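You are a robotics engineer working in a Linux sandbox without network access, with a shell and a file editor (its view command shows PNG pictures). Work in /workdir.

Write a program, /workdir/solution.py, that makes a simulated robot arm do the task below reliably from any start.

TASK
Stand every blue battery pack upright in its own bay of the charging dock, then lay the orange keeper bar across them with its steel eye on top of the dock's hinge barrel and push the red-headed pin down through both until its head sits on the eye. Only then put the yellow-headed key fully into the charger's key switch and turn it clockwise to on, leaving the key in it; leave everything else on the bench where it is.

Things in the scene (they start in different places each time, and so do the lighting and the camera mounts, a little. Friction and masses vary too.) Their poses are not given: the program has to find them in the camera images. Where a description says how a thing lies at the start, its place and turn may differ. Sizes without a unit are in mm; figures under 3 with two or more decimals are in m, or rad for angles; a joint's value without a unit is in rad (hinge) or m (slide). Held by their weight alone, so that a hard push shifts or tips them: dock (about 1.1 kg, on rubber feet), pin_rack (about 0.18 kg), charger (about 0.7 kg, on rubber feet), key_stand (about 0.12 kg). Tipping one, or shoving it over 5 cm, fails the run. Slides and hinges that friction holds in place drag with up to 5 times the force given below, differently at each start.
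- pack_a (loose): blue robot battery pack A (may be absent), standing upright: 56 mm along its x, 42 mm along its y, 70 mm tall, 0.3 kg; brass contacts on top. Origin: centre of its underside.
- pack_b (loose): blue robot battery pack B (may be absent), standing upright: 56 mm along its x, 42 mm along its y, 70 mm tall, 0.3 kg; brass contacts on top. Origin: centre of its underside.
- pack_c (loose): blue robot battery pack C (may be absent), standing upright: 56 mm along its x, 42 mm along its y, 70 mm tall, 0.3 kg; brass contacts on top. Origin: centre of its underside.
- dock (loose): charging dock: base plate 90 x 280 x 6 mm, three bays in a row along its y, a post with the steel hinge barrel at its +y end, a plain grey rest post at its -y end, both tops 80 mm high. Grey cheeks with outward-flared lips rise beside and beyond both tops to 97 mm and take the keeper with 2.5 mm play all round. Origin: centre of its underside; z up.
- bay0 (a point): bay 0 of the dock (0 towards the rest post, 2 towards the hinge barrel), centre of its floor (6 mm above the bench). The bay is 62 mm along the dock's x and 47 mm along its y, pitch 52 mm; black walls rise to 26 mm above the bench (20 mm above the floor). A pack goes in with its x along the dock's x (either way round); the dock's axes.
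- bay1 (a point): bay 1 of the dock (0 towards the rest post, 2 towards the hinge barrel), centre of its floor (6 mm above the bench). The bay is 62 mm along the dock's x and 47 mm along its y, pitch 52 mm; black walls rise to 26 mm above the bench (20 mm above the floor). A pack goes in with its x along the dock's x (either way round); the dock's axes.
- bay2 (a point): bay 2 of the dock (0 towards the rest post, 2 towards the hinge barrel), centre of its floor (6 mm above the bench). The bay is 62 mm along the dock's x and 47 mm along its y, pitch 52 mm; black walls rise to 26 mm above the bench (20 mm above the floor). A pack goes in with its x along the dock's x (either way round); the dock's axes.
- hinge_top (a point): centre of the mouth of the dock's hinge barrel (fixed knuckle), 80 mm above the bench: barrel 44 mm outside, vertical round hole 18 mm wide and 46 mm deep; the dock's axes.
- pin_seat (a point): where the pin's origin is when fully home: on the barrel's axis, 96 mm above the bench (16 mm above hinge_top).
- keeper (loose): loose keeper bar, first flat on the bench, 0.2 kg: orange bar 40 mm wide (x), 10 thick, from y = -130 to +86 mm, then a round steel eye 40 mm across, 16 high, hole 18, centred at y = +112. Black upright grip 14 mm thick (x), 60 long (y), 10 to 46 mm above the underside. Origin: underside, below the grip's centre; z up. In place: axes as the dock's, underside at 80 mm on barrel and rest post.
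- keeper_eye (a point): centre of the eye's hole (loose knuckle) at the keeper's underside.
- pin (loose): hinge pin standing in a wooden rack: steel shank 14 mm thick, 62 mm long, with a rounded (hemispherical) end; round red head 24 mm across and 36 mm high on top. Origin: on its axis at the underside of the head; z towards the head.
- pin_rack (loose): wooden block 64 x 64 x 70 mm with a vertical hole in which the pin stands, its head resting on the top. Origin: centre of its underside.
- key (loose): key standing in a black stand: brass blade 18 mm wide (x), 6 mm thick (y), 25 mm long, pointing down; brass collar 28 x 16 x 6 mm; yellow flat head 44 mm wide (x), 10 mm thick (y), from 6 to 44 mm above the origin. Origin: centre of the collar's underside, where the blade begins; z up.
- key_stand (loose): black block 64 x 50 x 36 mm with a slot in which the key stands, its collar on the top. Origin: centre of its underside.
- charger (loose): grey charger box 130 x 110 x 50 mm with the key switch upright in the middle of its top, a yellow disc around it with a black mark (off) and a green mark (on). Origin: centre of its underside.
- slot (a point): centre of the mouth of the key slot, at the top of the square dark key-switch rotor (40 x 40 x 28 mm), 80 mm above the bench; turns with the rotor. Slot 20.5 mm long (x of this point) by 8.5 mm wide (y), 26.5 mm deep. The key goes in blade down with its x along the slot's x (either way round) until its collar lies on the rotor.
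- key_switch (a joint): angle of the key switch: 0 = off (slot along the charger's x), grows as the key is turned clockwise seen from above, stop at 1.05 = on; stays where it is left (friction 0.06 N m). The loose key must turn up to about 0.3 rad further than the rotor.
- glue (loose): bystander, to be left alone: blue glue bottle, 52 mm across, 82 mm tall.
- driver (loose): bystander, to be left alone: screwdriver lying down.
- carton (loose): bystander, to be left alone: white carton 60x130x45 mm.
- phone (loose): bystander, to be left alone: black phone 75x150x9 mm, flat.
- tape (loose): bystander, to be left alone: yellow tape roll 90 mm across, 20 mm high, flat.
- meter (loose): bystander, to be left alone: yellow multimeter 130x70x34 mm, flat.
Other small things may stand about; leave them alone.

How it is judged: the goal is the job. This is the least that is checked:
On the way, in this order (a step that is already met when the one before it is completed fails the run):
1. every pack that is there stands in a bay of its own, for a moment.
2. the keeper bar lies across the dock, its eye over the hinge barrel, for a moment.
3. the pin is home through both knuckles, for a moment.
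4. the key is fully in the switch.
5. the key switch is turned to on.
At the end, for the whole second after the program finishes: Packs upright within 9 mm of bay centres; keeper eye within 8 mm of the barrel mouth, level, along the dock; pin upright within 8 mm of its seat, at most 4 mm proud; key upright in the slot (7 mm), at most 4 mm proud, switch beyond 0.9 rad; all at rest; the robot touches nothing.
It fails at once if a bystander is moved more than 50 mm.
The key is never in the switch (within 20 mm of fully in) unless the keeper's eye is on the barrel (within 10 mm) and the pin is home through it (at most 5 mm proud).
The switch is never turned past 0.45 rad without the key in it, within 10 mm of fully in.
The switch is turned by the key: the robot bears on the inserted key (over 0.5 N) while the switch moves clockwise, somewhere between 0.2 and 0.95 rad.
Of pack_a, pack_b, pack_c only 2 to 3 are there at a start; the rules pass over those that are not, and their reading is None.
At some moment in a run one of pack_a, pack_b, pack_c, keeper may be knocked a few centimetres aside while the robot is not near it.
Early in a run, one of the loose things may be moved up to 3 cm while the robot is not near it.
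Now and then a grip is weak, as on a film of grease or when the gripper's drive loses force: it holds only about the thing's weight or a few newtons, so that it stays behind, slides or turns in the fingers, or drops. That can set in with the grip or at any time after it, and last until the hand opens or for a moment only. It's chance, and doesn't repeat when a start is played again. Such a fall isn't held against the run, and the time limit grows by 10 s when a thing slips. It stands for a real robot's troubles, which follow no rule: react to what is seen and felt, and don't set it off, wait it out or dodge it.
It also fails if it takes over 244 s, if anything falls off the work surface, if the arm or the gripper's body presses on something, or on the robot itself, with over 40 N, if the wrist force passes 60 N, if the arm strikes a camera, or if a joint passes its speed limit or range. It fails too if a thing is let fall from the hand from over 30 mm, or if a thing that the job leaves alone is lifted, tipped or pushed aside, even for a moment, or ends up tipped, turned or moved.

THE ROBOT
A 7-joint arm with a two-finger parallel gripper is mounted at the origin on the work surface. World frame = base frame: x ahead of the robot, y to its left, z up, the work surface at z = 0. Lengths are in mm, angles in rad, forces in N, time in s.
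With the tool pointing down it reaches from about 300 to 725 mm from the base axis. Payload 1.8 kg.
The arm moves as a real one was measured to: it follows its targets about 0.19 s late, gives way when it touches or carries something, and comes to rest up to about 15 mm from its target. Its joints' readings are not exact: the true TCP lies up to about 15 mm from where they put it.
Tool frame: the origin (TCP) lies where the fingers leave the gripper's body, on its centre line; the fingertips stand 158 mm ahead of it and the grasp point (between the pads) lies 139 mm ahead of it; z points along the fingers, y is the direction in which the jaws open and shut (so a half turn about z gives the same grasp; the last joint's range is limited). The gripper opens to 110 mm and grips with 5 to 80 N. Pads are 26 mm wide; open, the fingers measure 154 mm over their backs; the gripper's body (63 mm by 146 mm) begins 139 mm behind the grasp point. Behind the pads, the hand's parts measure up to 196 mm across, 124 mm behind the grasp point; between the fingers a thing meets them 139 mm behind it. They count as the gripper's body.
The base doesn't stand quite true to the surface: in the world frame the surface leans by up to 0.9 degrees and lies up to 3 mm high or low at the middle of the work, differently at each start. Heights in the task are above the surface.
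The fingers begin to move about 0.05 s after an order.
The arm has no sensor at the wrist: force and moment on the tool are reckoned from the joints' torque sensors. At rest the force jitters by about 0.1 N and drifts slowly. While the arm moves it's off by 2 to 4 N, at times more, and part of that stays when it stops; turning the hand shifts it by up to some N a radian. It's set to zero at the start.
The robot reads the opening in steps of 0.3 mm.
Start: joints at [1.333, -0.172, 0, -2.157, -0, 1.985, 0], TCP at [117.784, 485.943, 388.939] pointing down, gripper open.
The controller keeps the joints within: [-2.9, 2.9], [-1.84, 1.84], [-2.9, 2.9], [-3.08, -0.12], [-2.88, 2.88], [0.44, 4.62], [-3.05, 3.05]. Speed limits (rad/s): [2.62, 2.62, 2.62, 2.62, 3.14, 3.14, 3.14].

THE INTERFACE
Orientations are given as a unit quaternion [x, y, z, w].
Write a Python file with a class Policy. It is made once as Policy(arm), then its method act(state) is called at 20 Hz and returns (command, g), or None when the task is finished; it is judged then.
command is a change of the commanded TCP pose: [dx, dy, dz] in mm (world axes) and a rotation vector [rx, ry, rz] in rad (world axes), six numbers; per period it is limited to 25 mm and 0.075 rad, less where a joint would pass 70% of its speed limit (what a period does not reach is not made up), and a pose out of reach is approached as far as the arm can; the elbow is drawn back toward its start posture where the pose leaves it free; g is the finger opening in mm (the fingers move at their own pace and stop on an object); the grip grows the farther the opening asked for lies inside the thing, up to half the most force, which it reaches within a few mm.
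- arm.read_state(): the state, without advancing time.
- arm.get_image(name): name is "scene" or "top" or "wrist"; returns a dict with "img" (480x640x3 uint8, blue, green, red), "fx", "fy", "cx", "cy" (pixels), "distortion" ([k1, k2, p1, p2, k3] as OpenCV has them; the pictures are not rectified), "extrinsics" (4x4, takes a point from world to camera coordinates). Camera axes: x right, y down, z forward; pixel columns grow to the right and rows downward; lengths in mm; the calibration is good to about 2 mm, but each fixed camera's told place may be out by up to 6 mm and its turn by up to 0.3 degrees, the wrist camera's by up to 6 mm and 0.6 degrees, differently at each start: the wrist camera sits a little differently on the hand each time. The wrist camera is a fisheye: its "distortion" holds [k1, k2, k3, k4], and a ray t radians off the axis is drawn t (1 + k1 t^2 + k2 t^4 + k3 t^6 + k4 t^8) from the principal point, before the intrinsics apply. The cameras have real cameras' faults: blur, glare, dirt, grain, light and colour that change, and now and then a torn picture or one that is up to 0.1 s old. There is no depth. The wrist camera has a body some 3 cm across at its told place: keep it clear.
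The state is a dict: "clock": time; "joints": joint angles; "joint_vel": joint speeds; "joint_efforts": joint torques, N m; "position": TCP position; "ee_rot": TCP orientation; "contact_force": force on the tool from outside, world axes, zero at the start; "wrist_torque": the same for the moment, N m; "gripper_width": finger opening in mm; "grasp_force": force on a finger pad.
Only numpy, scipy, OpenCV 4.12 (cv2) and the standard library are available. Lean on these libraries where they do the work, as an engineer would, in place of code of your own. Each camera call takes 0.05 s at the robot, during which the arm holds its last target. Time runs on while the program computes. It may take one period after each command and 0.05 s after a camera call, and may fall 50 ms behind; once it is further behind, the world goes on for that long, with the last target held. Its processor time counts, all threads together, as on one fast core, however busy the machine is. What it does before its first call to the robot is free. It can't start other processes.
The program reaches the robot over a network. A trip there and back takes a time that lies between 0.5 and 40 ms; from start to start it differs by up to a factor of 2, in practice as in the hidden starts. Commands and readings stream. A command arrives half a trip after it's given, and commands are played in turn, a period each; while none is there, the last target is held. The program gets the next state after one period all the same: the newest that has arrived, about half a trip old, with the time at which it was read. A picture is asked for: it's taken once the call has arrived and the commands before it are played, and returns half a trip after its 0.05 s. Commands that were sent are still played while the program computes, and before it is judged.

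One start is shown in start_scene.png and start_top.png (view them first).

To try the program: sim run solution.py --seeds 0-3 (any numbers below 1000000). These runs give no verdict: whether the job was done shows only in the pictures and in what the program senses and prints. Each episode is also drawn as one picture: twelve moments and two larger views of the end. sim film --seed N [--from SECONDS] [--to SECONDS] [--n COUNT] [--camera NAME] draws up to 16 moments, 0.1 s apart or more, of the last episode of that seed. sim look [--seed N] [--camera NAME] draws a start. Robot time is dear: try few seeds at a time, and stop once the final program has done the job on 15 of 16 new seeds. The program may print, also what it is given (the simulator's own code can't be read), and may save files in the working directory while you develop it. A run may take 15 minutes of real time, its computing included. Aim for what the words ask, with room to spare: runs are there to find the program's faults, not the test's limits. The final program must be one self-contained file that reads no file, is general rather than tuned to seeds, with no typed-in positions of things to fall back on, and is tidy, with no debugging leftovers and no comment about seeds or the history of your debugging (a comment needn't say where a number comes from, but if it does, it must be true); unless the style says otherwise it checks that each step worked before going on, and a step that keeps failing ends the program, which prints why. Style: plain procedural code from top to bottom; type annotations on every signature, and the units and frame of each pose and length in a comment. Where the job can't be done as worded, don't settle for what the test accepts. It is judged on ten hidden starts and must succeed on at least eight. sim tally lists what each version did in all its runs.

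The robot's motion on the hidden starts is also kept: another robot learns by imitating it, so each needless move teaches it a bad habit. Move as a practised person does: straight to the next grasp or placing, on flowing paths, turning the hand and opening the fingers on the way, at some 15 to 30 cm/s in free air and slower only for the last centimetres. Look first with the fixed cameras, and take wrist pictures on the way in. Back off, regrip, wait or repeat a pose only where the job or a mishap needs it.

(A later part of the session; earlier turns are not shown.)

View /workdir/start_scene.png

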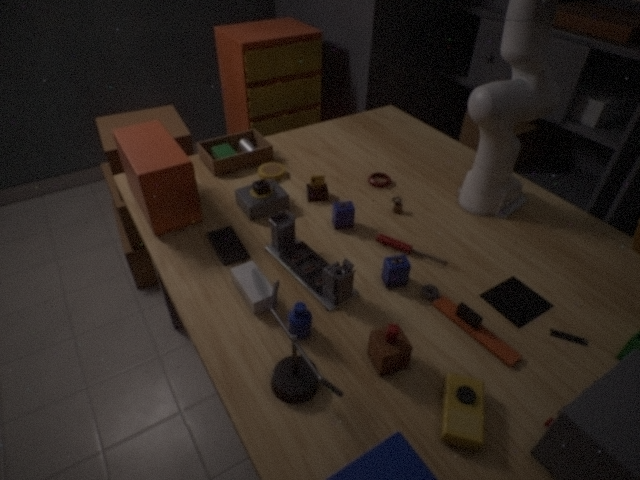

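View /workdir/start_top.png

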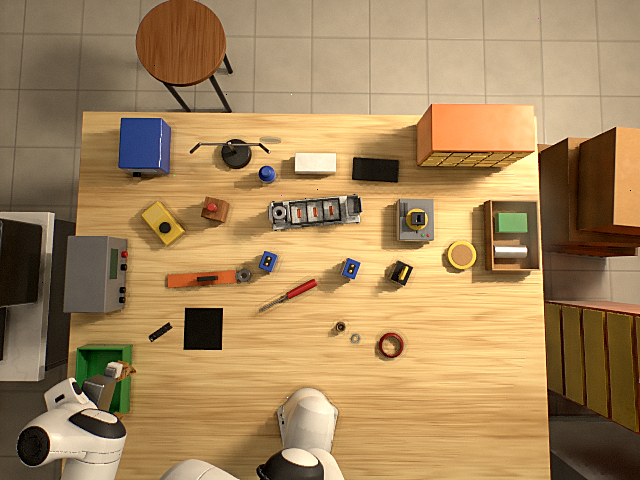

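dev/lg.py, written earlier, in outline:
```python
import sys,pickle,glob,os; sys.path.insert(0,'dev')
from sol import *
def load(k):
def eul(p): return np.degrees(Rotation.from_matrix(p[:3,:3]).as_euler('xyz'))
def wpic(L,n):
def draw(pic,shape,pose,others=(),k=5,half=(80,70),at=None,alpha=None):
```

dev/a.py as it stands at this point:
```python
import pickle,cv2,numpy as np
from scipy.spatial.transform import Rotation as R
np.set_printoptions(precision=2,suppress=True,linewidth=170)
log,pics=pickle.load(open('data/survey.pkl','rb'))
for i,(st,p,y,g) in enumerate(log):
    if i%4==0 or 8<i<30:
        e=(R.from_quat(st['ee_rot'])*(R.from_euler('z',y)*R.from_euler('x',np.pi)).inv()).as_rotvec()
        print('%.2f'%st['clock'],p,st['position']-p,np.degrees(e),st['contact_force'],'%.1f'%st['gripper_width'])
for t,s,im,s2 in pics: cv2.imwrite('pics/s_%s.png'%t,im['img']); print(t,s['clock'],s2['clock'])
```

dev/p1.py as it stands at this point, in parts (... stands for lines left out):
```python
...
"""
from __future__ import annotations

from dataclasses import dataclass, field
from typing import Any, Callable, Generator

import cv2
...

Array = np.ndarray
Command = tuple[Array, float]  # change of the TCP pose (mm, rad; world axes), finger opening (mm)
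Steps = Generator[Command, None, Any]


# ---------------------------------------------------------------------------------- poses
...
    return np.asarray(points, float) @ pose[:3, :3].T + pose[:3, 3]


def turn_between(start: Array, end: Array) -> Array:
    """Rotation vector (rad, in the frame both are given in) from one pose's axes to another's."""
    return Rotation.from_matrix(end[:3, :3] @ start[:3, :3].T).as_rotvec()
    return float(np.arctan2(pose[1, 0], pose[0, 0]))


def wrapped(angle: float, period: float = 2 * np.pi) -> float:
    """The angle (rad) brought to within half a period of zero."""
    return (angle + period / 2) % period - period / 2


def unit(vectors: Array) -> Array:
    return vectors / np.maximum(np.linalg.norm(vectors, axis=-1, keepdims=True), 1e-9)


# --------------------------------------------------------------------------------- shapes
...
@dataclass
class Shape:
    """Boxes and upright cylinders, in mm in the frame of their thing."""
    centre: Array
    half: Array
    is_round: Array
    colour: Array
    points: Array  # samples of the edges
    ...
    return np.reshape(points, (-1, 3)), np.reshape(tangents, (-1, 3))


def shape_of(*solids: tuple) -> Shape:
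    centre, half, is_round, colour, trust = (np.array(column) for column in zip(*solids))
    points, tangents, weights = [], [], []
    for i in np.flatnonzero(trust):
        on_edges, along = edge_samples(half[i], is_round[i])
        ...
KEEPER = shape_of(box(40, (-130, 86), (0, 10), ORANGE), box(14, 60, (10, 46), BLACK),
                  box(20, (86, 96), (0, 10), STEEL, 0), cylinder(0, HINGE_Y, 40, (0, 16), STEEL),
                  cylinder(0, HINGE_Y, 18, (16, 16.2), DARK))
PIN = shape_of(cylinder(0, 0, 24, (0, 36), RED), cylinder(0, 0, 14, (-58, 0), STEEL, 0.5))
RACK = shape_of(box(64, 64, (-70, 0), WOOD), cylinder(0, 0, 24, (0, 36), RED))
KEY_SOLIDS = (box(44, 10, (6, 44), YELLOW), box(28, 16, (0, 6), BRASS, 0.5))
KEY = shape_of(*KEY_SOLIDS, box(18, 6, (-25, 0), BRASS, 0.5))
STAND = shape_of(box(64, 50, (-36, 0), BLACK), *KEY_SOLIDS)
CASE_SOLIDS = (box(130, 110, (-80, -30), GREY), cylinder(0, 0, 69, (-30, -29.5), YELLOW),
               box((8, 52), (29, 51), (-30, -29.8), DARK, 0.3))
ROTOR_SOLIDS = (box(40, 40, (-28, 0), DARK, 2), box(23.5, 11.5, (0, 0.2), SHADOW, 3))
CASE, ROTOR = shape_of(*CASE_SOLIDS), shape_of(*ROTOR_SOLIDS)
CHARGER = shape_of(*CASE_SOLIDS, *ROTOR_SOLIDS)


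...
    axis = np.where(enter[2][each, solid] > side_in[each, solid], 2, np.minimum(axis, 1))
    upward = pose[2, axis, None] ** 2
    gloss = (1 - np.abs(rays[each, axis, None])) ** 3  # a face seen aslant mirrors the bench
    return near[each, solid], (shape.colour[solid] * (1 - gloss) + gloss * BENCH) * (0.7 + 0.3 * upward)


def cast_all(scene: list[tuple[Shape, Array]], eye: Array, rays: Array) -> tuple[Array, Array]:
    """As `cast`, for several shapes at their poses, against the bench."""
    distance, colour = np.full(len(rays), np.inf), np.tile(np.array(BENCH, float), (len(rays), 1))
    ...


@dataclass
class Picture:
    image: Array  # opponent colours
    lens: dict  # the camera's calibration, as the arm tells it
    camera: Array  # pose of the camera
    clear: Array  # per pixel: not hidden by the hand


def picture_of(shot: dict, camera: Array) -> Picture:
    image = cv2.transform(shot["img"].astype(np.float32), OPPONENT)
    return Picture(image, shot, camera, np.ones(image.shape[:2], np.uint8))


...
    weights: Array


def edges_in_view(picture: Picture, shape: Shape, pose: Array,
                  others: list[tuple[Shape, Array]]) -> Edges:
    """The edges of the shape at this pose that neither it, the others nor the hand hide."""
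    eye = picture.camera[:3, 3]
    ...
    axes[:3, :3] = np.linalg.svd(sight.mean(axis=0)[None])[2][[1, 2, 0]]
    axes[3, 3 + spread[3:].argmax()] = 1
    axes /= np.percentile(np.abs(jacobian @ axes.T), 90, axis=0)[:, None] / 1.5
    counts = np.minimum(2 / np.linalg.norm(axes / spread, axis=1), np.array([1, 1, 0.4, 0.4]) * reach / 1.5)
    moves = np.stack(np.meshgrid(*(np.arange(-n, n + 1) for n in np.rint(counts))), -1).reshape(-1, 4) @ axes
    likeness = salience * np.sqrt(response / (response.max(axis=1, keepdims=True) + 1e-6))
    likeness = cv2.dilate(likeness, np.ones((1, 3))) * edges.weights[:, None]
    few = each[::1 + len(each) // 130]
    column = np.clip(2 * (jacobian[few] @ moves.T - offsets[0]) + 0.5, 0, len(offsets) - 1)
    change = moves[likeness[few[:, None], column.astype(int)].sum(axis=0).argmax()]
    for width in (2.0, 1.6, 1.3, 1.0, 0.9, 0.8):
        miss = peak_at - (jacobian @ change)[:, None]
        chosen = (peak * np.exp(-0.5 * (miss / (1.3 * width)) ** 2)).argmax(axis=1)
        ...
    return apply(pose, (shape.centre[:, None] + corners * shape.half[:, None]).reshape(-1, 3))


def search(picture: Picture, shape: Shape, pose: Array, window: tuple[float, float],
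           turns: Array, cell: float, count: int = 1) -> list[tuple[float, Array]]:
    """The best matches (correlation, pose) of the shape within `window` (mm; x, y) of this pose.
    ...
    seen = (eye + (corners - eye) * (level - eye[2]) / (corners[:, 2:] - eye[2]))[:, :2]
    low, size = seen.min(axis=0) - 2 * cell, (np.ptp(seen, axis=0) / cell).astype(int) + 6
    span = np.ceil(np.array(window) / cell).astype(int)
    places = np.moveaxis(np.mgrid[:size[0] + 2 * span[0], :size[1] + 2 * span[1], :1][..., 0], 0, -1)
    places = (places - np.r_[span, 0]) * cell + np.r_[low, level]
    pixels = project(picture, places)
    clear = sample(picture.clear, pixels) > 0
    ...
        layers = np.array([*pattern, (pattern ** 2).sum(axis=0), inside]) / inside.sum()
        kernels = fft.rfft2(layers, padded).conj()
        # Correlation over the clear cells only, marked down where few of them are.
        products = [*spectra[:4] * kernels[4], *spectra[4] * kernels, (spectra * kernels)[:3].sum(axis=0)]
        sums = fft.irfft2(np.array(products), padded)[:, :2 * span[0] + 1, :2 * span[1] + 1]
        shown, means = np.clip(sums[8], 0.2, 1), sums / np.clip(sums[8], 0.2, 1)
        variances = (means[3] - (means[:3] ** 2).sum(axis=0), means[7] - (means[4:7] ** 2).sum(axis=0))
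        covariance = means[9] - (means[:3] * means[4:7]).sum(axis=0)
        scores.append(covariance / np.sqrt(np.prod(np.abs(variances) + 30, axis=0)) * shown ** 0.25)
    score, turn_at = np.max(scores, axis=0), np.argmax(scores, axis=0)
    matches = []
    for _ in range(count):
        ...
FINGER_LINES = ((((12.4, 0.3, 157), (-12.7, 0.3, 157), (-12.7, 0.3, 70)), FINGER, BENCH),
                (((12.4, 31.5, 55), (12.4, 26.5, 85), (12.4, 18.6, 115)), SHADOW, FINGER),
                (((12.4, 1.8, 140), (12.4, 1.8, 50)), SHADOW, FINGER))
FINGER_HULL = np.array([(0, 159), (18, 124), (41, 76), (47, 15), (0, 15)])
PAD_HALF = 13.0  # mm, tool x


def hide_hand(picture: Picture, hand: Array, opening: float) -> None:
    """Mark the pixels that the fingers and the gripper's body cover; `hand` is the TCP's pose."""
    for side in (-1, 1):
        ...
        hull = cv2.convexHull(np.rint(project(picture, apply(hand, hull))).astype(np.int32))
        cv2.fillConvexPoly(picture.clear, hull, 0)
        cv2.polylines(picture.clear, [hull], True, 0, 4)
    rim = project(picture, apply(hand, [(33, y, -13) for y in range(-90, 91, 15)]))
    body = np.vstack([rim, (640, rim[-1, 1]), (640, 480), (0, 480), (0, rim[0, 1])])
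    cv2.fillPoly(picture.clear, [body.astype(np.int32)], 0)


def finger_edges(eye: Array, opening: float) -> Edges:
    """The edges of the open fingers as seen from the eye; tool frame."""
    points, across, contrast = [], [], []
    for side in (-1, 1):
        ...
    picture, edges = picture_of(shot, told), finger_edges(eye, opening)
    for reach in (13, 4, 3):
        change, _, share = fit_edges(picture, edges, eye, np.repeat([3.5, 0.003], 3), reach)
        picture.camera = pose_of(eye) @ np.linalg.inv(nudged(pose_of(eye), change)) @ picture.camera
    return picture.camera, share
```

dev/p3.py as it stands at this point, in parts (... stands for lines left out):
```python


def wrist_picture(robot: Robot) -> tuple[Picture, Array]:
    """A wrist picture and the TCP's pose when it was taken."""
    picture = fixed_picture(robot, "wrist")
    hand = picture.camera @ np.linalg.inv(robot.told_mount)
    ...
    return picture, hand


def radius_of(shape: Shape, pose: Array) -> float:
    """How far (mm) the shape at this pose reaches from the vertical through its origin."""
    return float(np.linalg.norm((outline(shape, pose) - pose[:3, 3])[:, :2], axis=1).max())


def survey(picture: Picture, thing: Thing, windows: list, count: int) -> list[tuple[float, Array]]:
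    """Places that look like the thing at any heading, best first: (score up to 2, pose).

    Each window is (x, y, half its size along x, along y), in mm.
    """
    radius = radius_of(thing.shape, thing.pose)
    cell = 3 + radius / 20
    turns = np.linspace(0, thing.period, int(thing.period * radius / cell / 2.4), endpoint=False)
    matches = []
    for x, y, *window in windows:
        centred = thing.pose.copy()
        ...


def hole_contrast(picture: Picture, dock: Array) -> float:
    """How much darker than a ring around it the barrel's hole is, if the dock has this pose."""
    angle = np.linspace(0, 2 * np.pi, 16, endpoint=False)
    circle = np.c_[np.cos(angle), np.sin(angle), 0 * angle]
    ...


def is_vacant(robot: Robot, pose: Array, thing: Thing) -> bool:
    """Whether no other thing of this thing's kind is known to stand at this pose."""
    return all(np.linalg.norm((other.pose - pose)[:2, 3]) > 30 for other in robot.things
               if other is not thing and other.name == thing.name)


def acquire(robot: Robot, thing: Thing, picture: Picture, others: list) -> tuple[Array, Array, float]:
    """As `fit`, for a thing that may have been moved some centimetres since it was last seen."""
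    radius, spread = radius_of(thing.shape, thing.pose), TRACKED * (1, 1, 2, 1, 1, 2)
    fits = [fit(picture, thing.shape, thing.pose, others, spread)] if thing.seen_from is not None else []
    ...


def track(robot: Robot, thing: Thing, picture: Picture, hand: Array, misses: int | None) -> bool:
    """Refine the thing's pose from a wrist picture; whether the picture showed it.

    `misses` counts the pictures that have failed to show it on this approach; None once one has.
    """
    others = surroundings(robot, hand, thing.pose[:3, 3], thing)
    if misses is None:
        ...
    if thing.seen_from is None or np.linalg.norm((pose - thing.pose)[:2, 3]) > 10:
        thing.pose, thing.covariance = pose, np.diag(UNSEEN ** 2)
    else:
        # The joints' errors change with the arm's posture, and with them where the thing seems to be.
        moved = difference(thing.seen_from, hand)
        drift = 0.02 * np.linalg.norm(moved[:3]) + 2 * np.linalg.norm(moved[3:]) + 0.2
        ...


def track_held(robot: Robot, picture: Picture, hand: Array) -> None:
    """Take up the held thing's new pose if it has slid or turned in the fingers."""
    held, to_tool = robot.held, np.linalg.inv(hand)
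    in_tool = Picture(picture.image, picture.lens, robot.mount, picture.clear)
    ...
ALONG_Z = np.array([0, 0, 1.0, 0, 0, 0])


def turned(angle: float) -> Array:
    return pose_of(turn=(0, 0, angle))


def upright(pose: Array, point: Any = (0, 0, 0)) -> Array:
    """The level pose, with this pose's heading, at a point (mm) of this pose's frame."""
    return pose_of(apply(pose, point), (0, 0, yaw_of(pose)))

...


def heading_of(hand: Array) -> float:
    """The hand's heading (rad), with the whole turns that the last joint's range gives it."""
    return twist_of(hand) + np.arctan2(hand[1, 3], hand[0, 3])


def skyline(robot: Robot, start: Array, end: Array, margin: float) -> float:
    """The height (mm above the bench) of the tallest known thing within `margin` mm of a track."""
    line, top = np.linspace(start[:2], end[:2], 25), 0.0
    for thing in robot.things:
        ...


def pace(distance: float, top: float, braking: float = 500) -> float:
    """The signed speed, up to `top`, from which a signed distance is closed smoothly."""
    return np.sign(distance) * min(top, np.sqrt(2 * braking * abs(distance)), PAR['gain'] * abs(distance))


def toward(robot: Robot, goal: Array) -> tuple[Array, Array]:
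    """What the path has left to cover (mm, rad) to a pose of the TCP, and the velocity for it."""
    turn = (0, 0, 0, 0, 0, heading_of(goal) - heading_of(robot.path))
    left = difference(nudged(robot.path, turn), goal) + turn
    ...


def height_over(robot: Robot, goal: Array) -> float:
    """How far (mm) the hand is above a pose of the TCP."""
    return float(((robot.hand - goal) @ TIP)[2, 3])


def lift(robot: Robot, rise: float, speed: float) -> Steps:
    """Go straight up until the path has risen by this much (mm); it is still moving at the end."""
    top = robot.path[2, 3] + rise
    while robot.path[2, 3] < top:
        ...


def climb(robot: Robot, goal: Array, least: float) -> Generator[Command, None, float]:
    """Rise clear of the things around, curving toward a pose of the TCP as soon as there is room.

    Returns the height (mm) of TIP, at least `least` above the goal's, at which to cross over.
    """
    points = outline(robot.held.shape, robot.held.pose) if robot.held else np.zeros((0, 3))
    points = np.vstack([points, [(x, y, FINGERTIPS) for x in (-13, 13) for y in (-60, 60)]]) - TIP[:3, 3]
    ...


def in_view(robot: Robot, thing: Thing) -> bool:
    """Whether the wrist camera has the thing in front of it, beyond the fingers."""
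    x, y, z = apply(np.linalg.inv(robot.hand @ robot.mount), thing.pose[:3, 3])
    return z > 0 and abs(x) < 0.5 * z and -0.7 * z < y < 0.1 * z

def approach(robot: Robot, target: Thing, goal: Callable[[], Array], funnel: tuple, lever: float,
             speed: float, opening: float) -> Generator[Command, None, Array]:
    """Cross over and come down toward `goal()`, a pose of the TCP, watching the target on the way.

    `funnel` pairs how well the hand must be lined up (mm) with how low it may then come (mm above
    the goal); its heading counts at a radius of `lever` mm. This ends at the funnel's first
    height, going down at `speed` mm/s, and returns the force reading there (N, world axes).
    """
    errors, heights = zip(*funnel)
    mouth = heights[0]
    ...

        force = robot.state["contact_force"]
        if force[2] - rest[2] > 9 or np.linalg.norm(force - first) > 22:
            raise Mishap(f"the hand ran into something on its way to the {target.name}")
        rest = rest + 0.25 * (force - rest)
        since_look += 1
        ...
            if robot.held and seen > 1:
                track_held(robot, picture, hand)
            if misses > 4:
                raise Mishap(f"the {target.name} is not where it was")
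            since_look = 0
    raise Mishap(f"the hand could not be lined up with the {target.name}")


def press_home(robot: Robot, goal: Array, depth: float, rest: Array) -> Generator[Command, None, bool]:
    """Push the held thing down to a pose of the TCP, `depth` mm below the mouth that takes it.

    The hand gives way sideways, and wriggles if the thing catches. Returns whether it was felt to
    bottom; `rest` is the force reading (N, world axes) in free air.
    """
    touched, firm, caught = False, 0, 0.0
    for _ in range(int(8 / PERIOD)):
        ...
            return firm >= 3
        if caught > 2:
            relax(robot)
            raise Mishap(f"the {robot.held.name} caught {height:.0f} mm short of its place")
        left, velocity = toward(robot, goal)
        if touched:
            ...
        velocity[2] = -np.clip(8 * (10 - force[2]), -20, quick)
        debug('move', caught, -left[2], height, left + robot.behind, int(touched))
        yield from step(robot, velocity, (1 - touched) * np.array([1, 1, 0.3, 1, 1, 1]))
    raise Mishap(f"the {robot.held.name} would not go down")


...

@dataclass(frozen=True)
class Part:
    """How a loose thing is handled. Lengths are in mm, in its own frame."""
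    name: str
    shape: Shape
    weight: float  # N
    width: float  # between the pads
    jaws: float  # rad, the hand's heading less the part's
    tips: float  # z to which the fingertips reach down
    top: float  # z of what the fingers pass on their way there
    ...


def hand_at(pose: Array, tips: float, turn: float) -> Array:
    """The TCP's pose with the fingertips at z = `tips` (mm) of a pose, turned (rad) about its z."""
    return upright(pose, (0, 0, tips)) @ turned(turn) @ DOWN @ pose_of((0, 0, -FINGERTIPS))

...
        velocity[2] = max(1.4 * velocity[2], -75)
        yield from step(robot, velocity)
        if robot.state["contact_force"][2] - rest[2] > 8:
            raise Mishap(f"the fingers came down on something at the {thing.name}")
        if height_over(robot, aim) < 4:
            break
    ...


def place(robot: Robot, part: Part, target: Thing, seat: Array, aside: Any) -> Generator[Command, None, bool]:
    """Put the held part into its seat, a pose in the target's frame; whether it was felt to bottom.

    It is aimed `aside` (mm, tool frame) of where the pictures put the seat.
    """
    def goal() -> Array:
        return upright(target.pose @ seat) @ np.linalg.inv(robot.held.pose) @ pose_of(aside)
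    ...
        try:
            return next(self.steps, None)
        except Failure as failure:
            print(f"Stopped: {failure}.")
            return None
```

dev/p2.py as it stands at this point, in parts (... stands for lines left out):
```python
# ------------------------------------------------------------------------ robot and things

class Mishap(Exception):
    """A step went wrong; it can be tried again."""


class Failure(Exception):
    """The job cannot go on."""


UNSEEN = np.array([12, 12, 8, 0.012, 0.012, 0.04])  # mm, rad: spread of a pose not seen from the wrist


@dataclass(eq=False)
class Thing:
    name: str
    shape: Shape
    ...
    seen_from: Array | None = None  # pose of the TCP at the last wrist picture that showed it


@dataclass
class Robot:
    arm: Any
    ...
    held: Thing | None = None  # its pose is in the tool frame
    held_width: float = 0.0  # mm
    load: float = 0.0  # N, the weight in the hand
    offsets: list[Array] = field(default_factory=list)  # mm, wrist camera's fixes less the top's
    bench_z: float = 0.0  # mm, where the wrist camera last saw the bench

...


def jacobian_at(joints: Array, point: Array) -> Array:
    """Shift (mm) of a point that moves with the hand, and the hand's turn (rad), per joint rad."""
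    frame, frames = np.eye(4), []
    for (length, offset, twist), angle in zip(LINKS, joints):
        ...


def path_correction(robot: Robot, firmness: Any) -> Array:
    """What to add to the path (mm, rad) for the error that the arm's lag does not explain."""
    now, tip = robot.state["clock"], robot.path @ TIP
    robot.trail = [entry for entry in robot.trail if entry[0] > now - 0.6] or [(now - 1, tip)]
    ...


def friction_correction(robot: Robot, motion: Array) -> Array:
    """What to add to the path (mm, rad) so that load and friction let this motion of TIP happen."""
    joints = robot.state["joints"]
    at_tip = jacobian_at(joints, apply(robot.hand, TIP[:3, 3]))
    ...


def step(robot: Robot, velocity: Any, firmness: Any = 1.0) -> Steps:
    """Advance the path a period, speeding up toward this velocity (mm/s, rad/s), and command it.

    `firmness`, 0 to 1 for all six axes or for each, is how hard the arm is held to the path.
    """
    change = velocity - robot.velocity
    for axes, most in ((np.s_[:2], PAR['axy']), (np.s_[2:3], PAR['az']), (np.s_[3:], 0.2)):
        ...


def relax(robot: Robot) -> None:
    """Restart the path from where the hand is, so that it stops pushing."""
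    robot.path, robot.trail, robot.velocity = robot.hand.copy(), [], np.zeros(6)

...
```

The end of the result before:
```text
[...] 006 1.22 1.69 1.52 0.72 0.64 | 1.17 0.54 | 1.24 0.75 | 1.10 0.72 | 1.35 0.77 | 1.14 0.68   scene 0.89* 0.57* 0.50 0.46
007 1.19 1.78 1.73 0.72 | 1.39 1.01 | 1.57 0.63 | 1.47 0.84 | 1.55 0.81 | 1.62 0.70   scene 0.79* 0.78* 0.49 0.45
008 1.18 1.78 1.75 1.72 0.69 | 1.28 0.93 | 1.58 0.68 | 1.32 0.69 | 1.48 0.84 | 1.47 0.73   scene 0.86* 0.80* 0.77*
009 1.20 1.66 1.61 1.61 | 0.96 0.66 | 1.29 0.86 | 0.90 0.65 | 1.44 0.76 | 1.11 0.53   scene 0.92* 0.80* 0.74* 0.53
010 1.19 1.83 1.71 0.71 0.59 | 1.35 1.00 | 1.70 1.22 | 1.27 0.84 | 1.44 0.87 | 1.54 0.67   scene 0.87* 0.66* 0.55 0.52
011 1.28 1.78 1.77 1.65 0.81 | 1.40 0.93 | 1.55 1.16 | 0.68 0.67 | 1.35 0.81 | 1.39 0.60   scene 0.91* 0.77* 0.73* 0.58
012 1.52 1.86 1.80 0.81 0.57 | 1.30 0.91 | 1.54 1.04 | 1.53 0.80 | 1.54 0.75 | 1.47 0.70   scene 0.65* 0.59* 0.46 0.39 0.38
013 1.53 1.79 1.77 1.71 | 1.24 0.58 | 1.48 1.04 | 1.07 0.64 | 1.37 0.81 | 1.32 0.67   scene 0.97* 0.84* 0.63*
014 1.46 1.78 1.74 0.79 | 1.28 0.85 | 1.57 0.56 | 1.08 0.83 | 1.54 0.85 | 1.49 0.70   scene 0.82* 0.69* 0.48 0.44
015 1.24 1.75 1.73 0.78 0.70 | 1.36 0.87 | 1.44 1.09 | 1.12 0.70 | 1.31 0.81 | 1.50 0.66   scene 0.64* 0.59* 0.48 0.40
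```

```bash
cd /workdir && export OMP_NUM_THREADS=1 OPENBLAS_NUM_THREADS=1 && cat > dev/t10.py <<'E'
from lg import *
rows=[]
for key in sys.argv[1:]:
    L=pickle.load(open('data/run_%s.pkl'%key,'rb'))
    for t,n,k,a in L['ev']:
        if k=='held':
            (nm,p0),cam,hand,start,p,cov,sh=a
            rows.append((nm,key,t,difference(start,p)*[1,1,1,57,57,57],np.sqrt(np.diag(cov))*[1,1,1,57,57,57],sh))
for r in sorted(rows,key=lambda r:r[:3]): print('%s %s %.1f'%r[:3],r[3],r[4][[0,2,4]],'%.2f'%r[5])
E
python3 dev/t10.py 96390 95697 24576 92363; python3 dev/lg.py 96390 0 60 track | cut -c1-170
```

```text
keeper 24576 22.6 [ 0.1 -0.1  4.2  0.1  3.7 -0.1] [0.5 2.3 1.9] 0.46
keeper 92363 23.9 [ 1.5 -0.1 -1.3 -0.  -0.7 -0.2] [0.3 1.6 0.9] 0.79
keeper 95697 34.3 [ 0.7  0.1 -2.3  0.1  0.  -0.2] [0.3 1.7 0.9] 0.70
keeper 96390 23.8 [ 0.1 -0.3  1.7  0.1 -0.6 -0.3] [0.3 1.5 0.9] 0.72
key 24576 38.7 [-0.5  0.1 -1.8  0.  -1.2  0. ] [1.2 5.9 1.5] 0.50
key 24576 42.8 [-0.3 -0.  -1.4  0.  -0.6 -0. ] [1.2 6.  1.7] 0.39
key 24576 43.1 [-0.4 -0.  -1.2  0.  -0.6 -0. ] [1.2 6.  1.7] 0.41
key 24576 43.5 [-0.4  0.  -1.   0.  -0.7  0. ] [1.2 5.9 1.6] 0.43
key 96390 44.0 [-0.5 -0.  -3.2  0.   1.3 -0. ] [1.3 5.8 1.8] 0.48
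key 96390 44.5 [-1.  -0.1 -6.4  0.   0.  -0. ] [1.2 5.8 2.1] 0.41
key 96390 45.1 [-0.2  0.  -0.5  0.  -0.6  0. ] [1.2 5.6 1.9] 0.58
pack 24576 6.0 [ 0.4 -0.3 -1.  -0.1 -0.2 -0. ] [0.5 1.2 0.4] 0.84
pack 24576 6.9 [ 0.1 -0.6  1.1 -0.1 -0.  -0.1] [1.  1.4 0.8] 0.68
pack 24576 7.2 [ 0.2 -0.6  0.8 -0.1  0.1 -0.1] [1.1 1.4 0.8] 0.68
pack 24576 13.3 [ 0.7 -0.3 -1.4 -0.1 -0.9  0. ] [0.6 1.2 0.4] 0.85
pack 24576 14.2 [-0.1 -0.4 -1.7 -0.1 -1.6  0. ] [1.2 1.5 0.9] 0.70
pack 24576 14.5 [ 0.2 -0.4 -0.9 -0.1 -1.2  0. ] [1.3 1.6 1. ] 0.64
pack 92363 6.7 [ 1.1 -0.4 -2.2 -0.1  0.1 -0. ] [0.9 1.3 0.6] 0.73
pack 92363 7.3 [ 1.1 -0.4 -2.  -0.1  0.1 -0. ] [0.9 1.4 0.7] 0.67
pack 92363 7.6 [ 0.6 -0.5 -1.7 -0.1 -0.2 -0. ] [1.2 1.4 0.9] 0.69
pack 92363 14.1 [ 0.9 -0.4 -1.7 -0.1 -0.5  0. ] [0.5 1.2 0.4] 0.76
pack 92363 14.9 [ 0.5 -0.5 -1.4 -0.1 -0.6  0. ] [0.9 1.4 0.7] 0.67
pack 92363 15.2 [ 0.7 -0.5 -1.3 -0.1 -0.4 -0. ] [0.9 1.6 0.7] 0.60
pack 95697 7.3 [ 0.5 -0.8  0.9 -0.1  0.9 -0.1] [0.7 1.3 0.5] 0.73
pack 95697 9.9 [ 0.1 -0.6  1.4 -0.1  0.6 -0. ] [1.1 1.4 0.8] 0.62
pack 95697 10.5 [ 0.2 -0.6  1.4 -0.1  0.7 -0. ] [1.2 1.4 0.9] 0.62
pack 95697 16.1 [-1.1 -0.   1.6  0.   1.5 -0. ] [0.5 1.4 0.5] 0.68
pack 95697 17.0 [-0.1  0.2  0.4  0.   2.   0. ] [1.1 1.6 0.9] 0.54
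pack 95697 17.3 [-0.1  0.2 -0.   0.   1.9  0. ] [1.2 1.8 1. ] 0.51
pack 95697 24.2 [-1.5  0.1  2.5  0.1  0.8 -0. ] [0.6 1.5 0.5] 0.65
pack 95697 25.0 [-0.1  0.3  0.5  0.1  1.4 -0. ] [1.1 1.5 0.9] 0.62
pack 95697 25.3 [-0.2  0.3  0.2  0.1  1.4  0. ] [1.2 1.8 1. ] 0.59
pack 96390 6.0 [ 1.  -0.5  0.5 -0.1  0.9 -0. ] [0.5 1.2 0.4] 0.84
pack 96390 6.8 [ 0.3 -0.6  1.2 -0.1  0.5 -0. ] [1.  1.3 0.7] 0.69
pack 96390 7.1 [ 0.6 -0.7  1.2 -0.1  0.8 -0. ] [1.2 1.3 0.8] 0.74
pack 96390 15.0 [-1.4 -0.1  3.4 -0.1 -2.6  0.1] [0.7 1.3 0.5] 0.78
pack 96390 15.8 [-0.1 -0.1  3.8 -0.  -1.3 -0. ] [1.2 1.4 0.9] 0.65
pack 96390 16.1 [-0.2 -0.3  4.  -0.1 -1.4 -0.1] [1.3 1.7 1. ] 0.69
pin 24576 30.4 [-0.4 -0.   2.1 -0.  -1.  -0. ] [1.1 3.7 1.4] 0.48
pin 24576 30.8 [-1.4 -0.   2.6 -0.  -2.3  0. ] [1.1 3.9 1.6] 0.50
pin 92363 30.3 [-0.1 -0.1  1.  -0.  -0.9 -0. ] [1.1 3.8 1.5] 0.43
pin 92363 30.8 [-0.3 -0.1  0.5 -0.  -1.6 -0. ] [1.1 4.2 1.9] 0.49
pin 96390 35.3 [-0.2  0.1  3.2 -0.  -1.7 -0. ] [1.2 3.5 1.2] 0.42
pin 96390 35.8 [-0.7 -0.   3.3  0.  -2.7  0. ] [1.1 3.8 1.7] 0.43
2.85 #2 track pack prior [467.8  49.3   0. ] fit [467.8  49.3   0. ] [ -0.   -0.  166.7] sd [1. 1. 1.] share 0.00 hand [434.  82. 264.] cpu 18
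3.17 #3 track pack prior [467.8  49.3   0. ] fit [470.7  43.1  -1.5] [ -0.2   0.2 165.8] sd [0.8 0.8 1.6] share 0.83 hand [461.  55. 258.] cpu 31
3.48 #4 track pack prior [470.7  43.1  -1.5] fit [471.   43.4  -0.5] [ -0.4   0.3 165.9] sd [0.8 0.8 1.4] share 0.82 hand [468.  50. 250.] cpu 21
5.40 #5 track dock prior [639.   84.4  -0.8] fit [640.6  83.4   8. ] [-0.7 -1.3 -6.9] sd [0.3 0.2 0.5] share 0.40 hand [486.  44. 283.] cpu 132
5.97 #6 track dock prior [640.6  83.4   8. ] fit [641.4  80.7   4.2] [-0.8 -1.1 -6.6] sd [0.2 0.2 0.7] share 0.45 hand [578.  33. 319.] cpu 49
6.78 #7 track dock prior [639.   81.1   4.8] fit [639.6  81.5   4.7] [-0.  -1.2 -6. ] sd [0.1 0.2 0.4] share 0.54 hand [634.  29. 260.] cpu 32
7.09 #8 track dock prior [639.6  81.5   4.9] fit [639.3  82.1   5.3] [ 0.  -1.2 -6. ] sd [0.1 0.2 0.4] share 0.56 hand [634.  29. 240.] cpu 46
10.93 #10 track pack prior [ 358.3 -248.2    2.7] fit [ 358.3 -248.2    2.7] [ 0.  -0.   4.8] sd [1. 1. 1.] share 0.00 hand [ 407. -208.  284.] cpu 18
11.24 #11 track pack prior [ 358.3 -248.2    2.7] fit [ 354.7 -252.1   -2.7] [ 0.2 -0.4  4.7] sd [0.8 1.  1.9] share 0.75 hand [ 368. -239.  279.] cpu 83
11.55 #12 track pack prior [ 354.7 -252.1   -2.7] fit [ 354.7 -251.8   -3.1] [ 0.3 -0.6  4.7] sd [0.7 0.9 1.5] share 0.84 hand [ 359. -244.  257.] cpu 20
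14.46 #13 track dock prior [639.4  81.9   5.3] fit [640.5  81.1   7.7] [ 0.1 -1.5 -6.2] sd [0.2 0.2 0.6] share 0.46 hand [521. -47. 310.] cpu 61
15.03 #14 track dock prior [640.5  81.1   7.5] fit [641.   81.7   6.3] [-0.5 -1.2 -6.4] sd [0.2 0.2 0.6] share 0.47 hand [606.  50. 310.] cpu 43
15.79 #15 track dock prior [640.7  81.3   6.5] fit [640.   82.5   6.3] [-0.3 -1.4 -6.3] sd [0.2 0.3 0.7] share 0.57 hand [642.  79. 261.] cpu 34
16.11 #16 track dock prior [640.   82.4   6.6] fit [639.8  82.8   6. ] [-0.2 -1.4 -6. ] sd [0.2 0.2 0.6] share 0.56 hand [642.  82. 242.] cpu 50
18.48 #18 track keeper prior [514.7 194.3  -1. ] fit [517.9 194.1   5.2] [ -0.5  -0.2 146. ] sd [0.5 0.3 1. ] share 0.45 hand [639.  85. 264.] cpu 48
19.03 #19 track keeper prior [517.9 194.1   5.2] fit [518.  195.5   8. ] [ -0.9  -0.5 146.4] sd [0.4 0.4 1. ] share 0.40 hand [562. 166. 280.] cpu 37
20.80 #20 track keeper prior [517.3 196.3   7.6] fit [516.5 198.4   7.7] [ -1.4  -0.2 145.5] sd [0.5 0.3 2. ] share 0.40 hand [517. 197. 251.] cpu 48
21.37 #21 track keeper prior [516.4 198.3   7.6] fit [515.6 198.9   6. ] [ -1.4  -0.3 145.9] sd [0.2 0.2 0.8] share 0.60 hand [516. 198. 233.] cpu 40
23.18 #22 track dock prior [639.8  82.7   6.2] fit [641.9  86.3   8.7] [ 0.4 -1.5 -5.6] sd [0.4 0.3 0.8] share 0.35 hand [521. 198. 302.] cpu 87
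23.79 #23 track dock prior [641.1  86.2   8. ] fit [641.3  84.3   7.1] [ 0.1 -2.3 -5.1] sd [0.4 0.4 1.2] share 0.54 hand [602. 109. 306.] cpu 42
30.37 #25 track pin prior [ 376.3 -405.3   71.6] fit [ 369.9 -409.4   69.6] [ 0.8 -0.5 55.7] sd [1.1 0.8 2.9] share 0.52 hand [ 393. -367.  313.] cpu 30
30.68 #26 track pin prior [ 369.9 -409.4   69.6] fit [ 369.4 -410.4   71.6] [ 0.8 -0.3 55.7] sd [0.6 0.5 2. ] share 0.56 hand [ 376. -399.  301.] cpu 21
31.05 #27 track pin prior [ 369.2 -410.6   70.7] fit [ 369.7 -410.2   71.9] [ 0.8 -0.2 55.7] sd [0.6 0.4 1.8] share 0.56 hand [ 372. -408.  282.] cpu 21
34.71 #28 track dock prior [639.7  85.3   7.2] fit [640.9  81.9   7.1] [ 0.1 -1.3 -6. ] sd [0.2 0.7 1.1] share 0.33 hand [563.  30. 370.] cpu 83
35.27 #29 track dock prior [641.7  83.6   7.1] fit [641.5  84.4   8.3] [ 0.4 -1.  -6.1] sd [0.2 0.5 1. ] share 0.41 hand [620. 149. 370.] cpu 37
35.78 #30 track dock prior [641.4  84.    8. ] fit [641.6  84.2   6.4] [ 0.6 -1.5 -5.9] sd [0.3 0.5 1.1] share 0.34 hand [650. 190. 351.] cpu 37
38.97 #32 track key prior [577.2 395.7  35.6] fit [577.7 399.6  33.1] [ 0.9 -0.3  8.4] sd [1.3 1.9 4.4] share 0.32 hand [625. 263. 325.] cpu 34
39.28 #33 track key prior [577.2 395.7  35.6] fit [579.  398.9  37.7] [ 0.5 -0.5  7.5] sd [1.  1.1 4.3] share 0.34 hand [594. 334. 322.] cpu 40
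39.59 #34 track key prior [577.2 395.7  35.6] fit [579.1 398.4  41.7] [ 0.7 -0.5  7. ] sd [0.7 0.3 2.7] share 0.54 hand [581. 378. 312.] cpu 28
39.90 #35 track key prior [579.1 398.4  41.7] fit [578.5 398.6  43.1] [ 0.9 -0.7  7.5] sd [0.5 0.3 2. ] share 0.72 hand [578. 393. 278.] cpu 16
43.42 #36 track charger prior [ 561.4 -194.5   81.5] fit [ 559.5 -197.1   83.2] [  0.4  -0.7 -13.4] sd [0.3 0.5 1.1] share 0.62 hand [567. -19. 355.] cpu 30
43.98 #37 track charger prior [ 559.5 -197.1   83.2] fit [ 557.8 -197.9   81.1] [  0.   -0.8 -13.4] sd [0.3 0.2 1. ] share 0.62 hand [ 559. -150.  354.] cpu 25
44.55 #38 track charger prior [ 558.  -197.2   81.7] fit [ 556.9 -197.    80.8] [ -0.2  -0.5 -13. ] sd [0.3 0.2 1. ] share 0.82 hand [ 559. -193.  309.] cpu 27
45.06 #39 track charger prior [ 557.  -197.    81.4] fit [ 556.8 -196.4   81. ] [ -0.3  -0.5 -12.9] sd [0.3 0.2 0.9] share 0.84 hand [ 559. -197.  284.] cpu 25
```

```bash
cd /workdir && mkdir -p dev/old && cp dev/p?.py dev/old/ && python3 - <<'E'
s=open('dev/p1.py').read()
def rep(a,b):
    global s
    assert s.count(a)==1,a
    s=s.replace(a,b)
rep("from dataclasses import dataclass, field\n","from dataclasses import dataclass, field, replace\n")
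rep("Steps = Generator[Command, None, Any]\n","Steps = Generator[Command, None, Any]  # the commands of a move; some moves return a result\nScene = list[tuple[\"Shape\", Array]]  # shapes and their poses\n")
s=s.replace("list[tuple[Shape, Array]]","Scene")
rep('''def turn_between(''','''def turned(angle: float) -> Array:
    """The pose that is turned about z (rad)."""
    return pose_of(turn=(0, 0, angle))


def turn_between(''')
rep('''def wrapped(''','''def upright(pose: Array) -> Array:
    """The level pose with this pose's position and heading."""
    return pose_of(pose[:3, 3], (0, 0, yaw_of(pose)))


def apart(first: Array, second: Array) -> float:
    """The horizontal distance (mm) between two poses."""
    return float(np.linalg.norm((first - second)[:2, 3]))


def wrapped(''')
rep('''def unit(vectors: Array) -> Array:
''','''def unit(vectors: Array) -> Array:
    """The vectors scaled to length one."""
''')
rep('''    centre: Array
    half: Array
''','''    centre: Array  # this and the next three: a row per solid
    half: Array
''')
rep('''def shape_of(*solids: tuple) -> Shape:
''','''def shape_of(*solids: tuple) -> Shape:
    """The shape that is made of these boxes and cylinders."""
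''')
rep("PIN = shape_of(cylinder(0, 0, 24, (0, 36), RED), cylinder(0, 0, 14, (-58, 0), STEEL, 0.5))\nRACK = shape_of(box(64, 64, (-70, 0), WOOD), cylinder(0, 0, 24, (0, 36), RED))",
"PIN_HEAD = cylinder(0, 0, 23.5, (0, 36), RED)\nPIN = shape_of(PIN_HEAD, cylinder(0, 0, 14, (-60, 0), STEEL, 0.5))\nRACK = shape_of(PIN_HEAD, box(64, 64, (-70, 0), WOOD))  # with the pin in it, in the pin's frame")
rep("STAND = shape_of(box(64, 50, (-36, 0), BLACK), *KEY_SOLIDS)","STAND = shape_of(*KEY_SOLIDS, box(64, 50, (-36, 0), BLACK))  # with the key, in the key's frame")
rep("CHARGER = shape_of(*CASE_SOLIDS, *ROTOR_SOLIDS)","CHARGER = shape_of(*CASE_SOLIDS, *ROTOR_SOLIDS)  # these three in the frame of the slot")
rep("    return near[each, solid], (shape.colour[solid] * (1 - gloss) + gloss * BENCH) * (0.7 + 0.3 * upward)","    colour = shape.colour[solid] * (1 - gloss) + gloss * BENCH\n    return near[each, solid], colour * (0.7 + 0.3 * upward)")
rep('''class Picture:
''','''class Picture:
    """A camera's picture and where it was taken from."""
''')
rep('''def picture_of(shot: dict, camera: Array) -> Picture:
''','''def picture_of(shot: dict, camera: Array) -> Picture:
    """What `get_image` returned, for a camera at this pose."""
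''')
rep('''def edges_in_view(picture: Picture, shape: Shape, pose: Array,
                  others: Scene) -> Edges:''','''def edges_in_view(picture: Picture, shape: Shape, pose: Array, others: Scene) -> Edges:''')
rep('''    counts = np.minimum(2 / np.linalg.norm(axes / spread, axis=1), np.array([1, 1, 0.4, 0.4]) * reach / 1.5)
    moves = np.stack(np.meshgrid(*(np.arange(-n, n + 1) for n in np.rint(counts))), -1).reshape(-1, 4) @ axes
''','''    most = np.array([1, 1, 0.4, 0.4]) * reach / 1.5
    counts = np.rint(np.minimum(2 / np.linalg.norm(axes / spread, axis=1), most))
    moves = np.stack(np.meshgrid(*(np.arange(-n, n + 1) for n in counts)), -1).reshape(-1, 4) @ axes
''')
rep('''    for width in (2.0,''','''
    # From there, least squares on the nearest peaks, within an ever narrower width (pixels).
    for width in (2.0,''')
rep('''def fit(picture: Picture, shape: Shape, pose: Array, others: Scene,
        spread: Array, reach''','''def fit(picture: Picture, shape: Shape, pose: Array, others: Scene, spread: Array,
        reach''')
rep('''    places = np.moveaxis(np.mgrid[:size[0] + 2 * span[0], :size[1] + 2 * span[1], :1][..., 0], 0, -1)
''','''    places = np.moveaxis(np.indices((*size + 2 * span, 1))[..., 0], 0, -1)
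''')
rep('''        products = [*spectra[:4] * kernels[4], *spectra[4] * kernels, (spectra * kernels)[:3].sum(axis=0)]
        sums = fft.irfft2(np.array(products), padded)[:, :2 * span[0] + 1, :2 * span[1] + 1]
        shown, means = np.clip(sums[8], 0.2, 1), sums / np.clip(sums[8], 0.2, 1)
        variances = (means[3] - (means[:3] ** 2).sum(axis=0), means[7] - (means[4:7] ** 2).sum(axis=0))
        covariance = means[9] - (means[:3] * means[4:7]).sum(axis=0)
        scores.append(covariance / np.sqrt(np.prod(np.abs(variances) + 30, axis=0)) * shown ** 0.25)
''','''        products = np.array([*spectra[:4] * kernels[4], *spectra[4] * kernels,
                             (spectra[:3] * kernels[:3]).sum(axis=0)])
        sums = fft.irfft2(products, padded)[:, :2 * span[0] + 1, :2 * span[1] + 1]
        shown = np.clip(sums[8], 0.2, 1)
        of_view, of_pattern, (_, joint) = np.split(sums / shown, (4, 8))
        variances = [np.abs(mean[3] - (mean[:3] ** 2).sum(axis=0)) + 30
                     for mean in (of_view, of_pattern)]
        covariance = joint - (of_view[:3] * of_pattern[:3]).sum(axis=0)
        scores.append(covariance / np.sqrt(variances[0] * variances[1]) * shown ** 0.25)
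''')
rep('''def search(''','''def radius_of(shape: Shape, pose: Array) -> float:
    """How far (mm) the shape at this pose reaches from the vertical through its origin."""
    return float(np.linalg.norm((outline(shape, pose) - pose[:3, 3])[:, :2], axis=1).max())


def shows_colour(picture: Picture, shape: Shape, pose: Array) -> bool:
    """Whether the picture has the colour of the shape's first solid where this pose puts it."""
    grid = np.mgrid[-1:2, -1:2, -1:2].reshape(3, -1).T * 0.6
    pixels = project(picture, apply(pose, shape.centre[0] + grid * shape.half[0]))[None]
    seen = sample(picture.clear, pixels)[0] @ sample(picture.image, pixels)[0]
    return bool(unit(seen) @ unit(OPPONENT @ shape.colour[0]) > 0.8)


def search(''')
a=s.index("def hide_hand"); b=s.index("    rim = project")
s=s[:a]+'''def hide(picture: Picture, points: Array) -> None:
    """Mark the pixels that the hull of these points (mm) covers."""
    hull = cv2.convexHull(np.rint(project(picture, points)).astype(np.int32))
    cv2.fillConvexPoly(picture.clear, hull, 0)
    cv2.polylines(picture.clear, [hull], True, 0, 4)


def hide_hand(picture: Picture, hand: Array, opening: float) -> None:
    """Mark the pixels that the fingers and the gripper's body cover; `hand` is the TCP's pose."""
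    for side in (-1, 1):
        hide(picture, apply(hand, [(x, side * (opening / 2 + y), z)
                                   for y, z in FINGER_HULL for x in (-PAD_HALF, PAD_HALF)]))
'''+s[b:]
rep("FINGER_HULL = np.array([(0, 159), (18, 124), (41, 76), (47, 15), (0, 15)])","FINGER_HULL = ((0, 159), (18, 124), (41, 76), (47, 15), (0, 15))  # mm from the pad's face, tool z")
rep('"""The edges of the open fingers as seen from the eye; tool frame."""','"""The edges of the fingers at this opening as seen from the eye; mm, tool frame."""')
rep("        picture.camera = pose_of(eye) @ np.linalg.inv(nudged(pose_of(eye), change)) @ picture.camera","        undo = pose_of(eye) @ np.linalg.inv(nudged(pose_of(eye), change))\n        picture.camera = undo @ picture.camera")
open('dev/p1.py','w').write(s)
E
cat > dev/p2.py <<'E'


# ------------------------------------------------------------------------ robot and things

class Mishap(Exception):
    """A step went wrong; it can be tried again."""


class Failure(Exception):
    """The job cannot go on."""


UNSEEN = np.array([12, 12, 8, 0.012, 0.012, 0.04])  # mm, rad: spread of a roughly known pose


@dataclass(eq=False)
class Thing:
    """What is known of something on the bench or in the hand."""
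    name: str
    shape: Shape
    height: float  # mm, of its origin above the bench
    period: float  # rad, the turn about the vertical after which it looks the same
    pose: Array = field(default_factory=lambda: np.eye(4))
    covariance: Array = field(default_factory=lambda: np.diag(UNSEEN ** 2))  # of the pose; mm, rad
    seen_from: Array | None = None  # pose of the TCP at the last wrist picture that showed it


@dataclass
class Robot:
    """All that the program keeps from one period to the next. Six-vectors are along world axes."""
    arm: Any
    state: dict
    hand: Array  # pose of the TCP, as read
    path: Array  # pose of the TCP on the planned path
    commanded: Array  # pose of the TCP, as commanded
    opening: float  # mm, as commanded
    velocity: Array = field(default_factory=lambda: np.zeros(6))  # mm/s, rad/s: of TIP on the path
    trail: list[tuple[float, Array]] = field(default_factory=list)  # TIP's recent times and poses
    behind: Array = field(default_factory=lambda: np.zeros(6))  # mm, rad: error beyond the lag
    trim: Array = field(default_factory=lambda: np.zeros(6))  # mm, rad: that error's integral
    lead: Array = field(default_factory=lambda: np.zeros(6))  # mm, rad: the whole correction for it
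    drive: Array = field(default_factory=lambda: np.zeros(7))  # -1 to 1: which way each joint goes
    mount: Array = field(default_factory=lambda: np.eye(4))  # wrist camera's pose, tool frame
    told_mount: Array = field(default_factory=lambda: np.eye(4))  # the same, as the arm tells it
    things: list[Thing] = field(default_factory=list)  # all but the one in the hand
    held: Thing | None = None  # its pose is in the tool frame
    held_width: float = 0.0  # mm
    load: float = 0.0  # N, the weight in the hand
    offsets: list[Array] = field(default_factory=list)  # mm, wrist camera's fixes less the top's
    bench_z: float = 0.0  # mm, where the wrist camera last saw the bench


# ------------------------------------------------------------------------------- the servo

PERIOD = 0.05  # s
TIP = pose_of((0, 0, 170))  # tool frame: the point that the servo keeps on its path
FLANGE = (0, 0, -83.5)  # mm, tool frame
# Per joint: link length (mm), offset (mm) and twist (rad), in modified Denavit-Hartenberg form.
LINKS = ((0, 333, 0), (0, 0, -np.pi / 2), (0, 316, np.pi / 2), (82.5, 0, np.pi / 2),
         (-82.5, 384, -np.pi / 2), (0, 0, np.pi / 2), (88, 0, np.pi / 2))
# The arm acts as if its joints and its flange hung from their targets on springs, against dry
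# friction and a steady torque; in N, m and rad.
JOINT_SPRINGS = np.array([32, 24, 40, 20, 28, 20, 8])
FLANGE_SPRINGS = np.repeat([380, 13.4], 3)
FRICTION = np.array([0.55, 1.0, 0.4, 0.75, 0.7, 0.5, 0.33])
STEADY_TORQUE = np.array([0.3, -0.9, 0, 0.36, 0, 0.11, -0.05])
ELBOW_RETURN = 0.75  # 1/s
LAGS = np.array([0.143, 0.198, 0.242, 0.297])  # s: the arm is at the mean of the path so long ago
INTEGRAL_GAIN = np.repeat([2.1, 1.5], 3)  # 1/s
MOST_TRIM = np.repeat([15, 0.04], 3)  # mm, rad


def tcp_pose(state: dict) -> Array:
    """The TCP's pose in a state."""
    return pose_of(state["position"], Rotation.from_quat(state["ee_rot"]).as_rotvec())


def jacobian_at(joints: Array, point: Array) -> Array:
    """Shift (mm) of a point that moves with the hand, and the hand's turn (rad), per joint rad."""
    frame, frames = np.eye(4), []
    for (length, offset, twist), angle in zip(LINKS, joints):
        frame = frame @ pose_of((length, 0, 0), (twist, 0, 0))
        frame = frame @ pose_of((0, 0, offset), (0, 0, angle))
        frames.append(frame[:3, 2:].T)
    axes, origins = np.swapaxes(frames, 0, 1)
    return np.c_[np.cross(axes, point - origins), axes].T


def path_correction(robot: Robot, firmness: Any) -> Array:
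    """What to add to the path (mm, rad) for the error that the arm's lag does not explain."""
    now, tip = robot.state["clock"], robot.path @ TIP
    robot.trail = [entry for entry in robot.trail if entry[0] > now - 0.6] or [(now - 1, tip)]
    times, offsets = zip(*((time, difference(tip, pose)) for time, pose in robot.trail))
    lag = np.array([np.interp(now - LAGS, times, axis).mean() for axis in np.transpose(offsets)])
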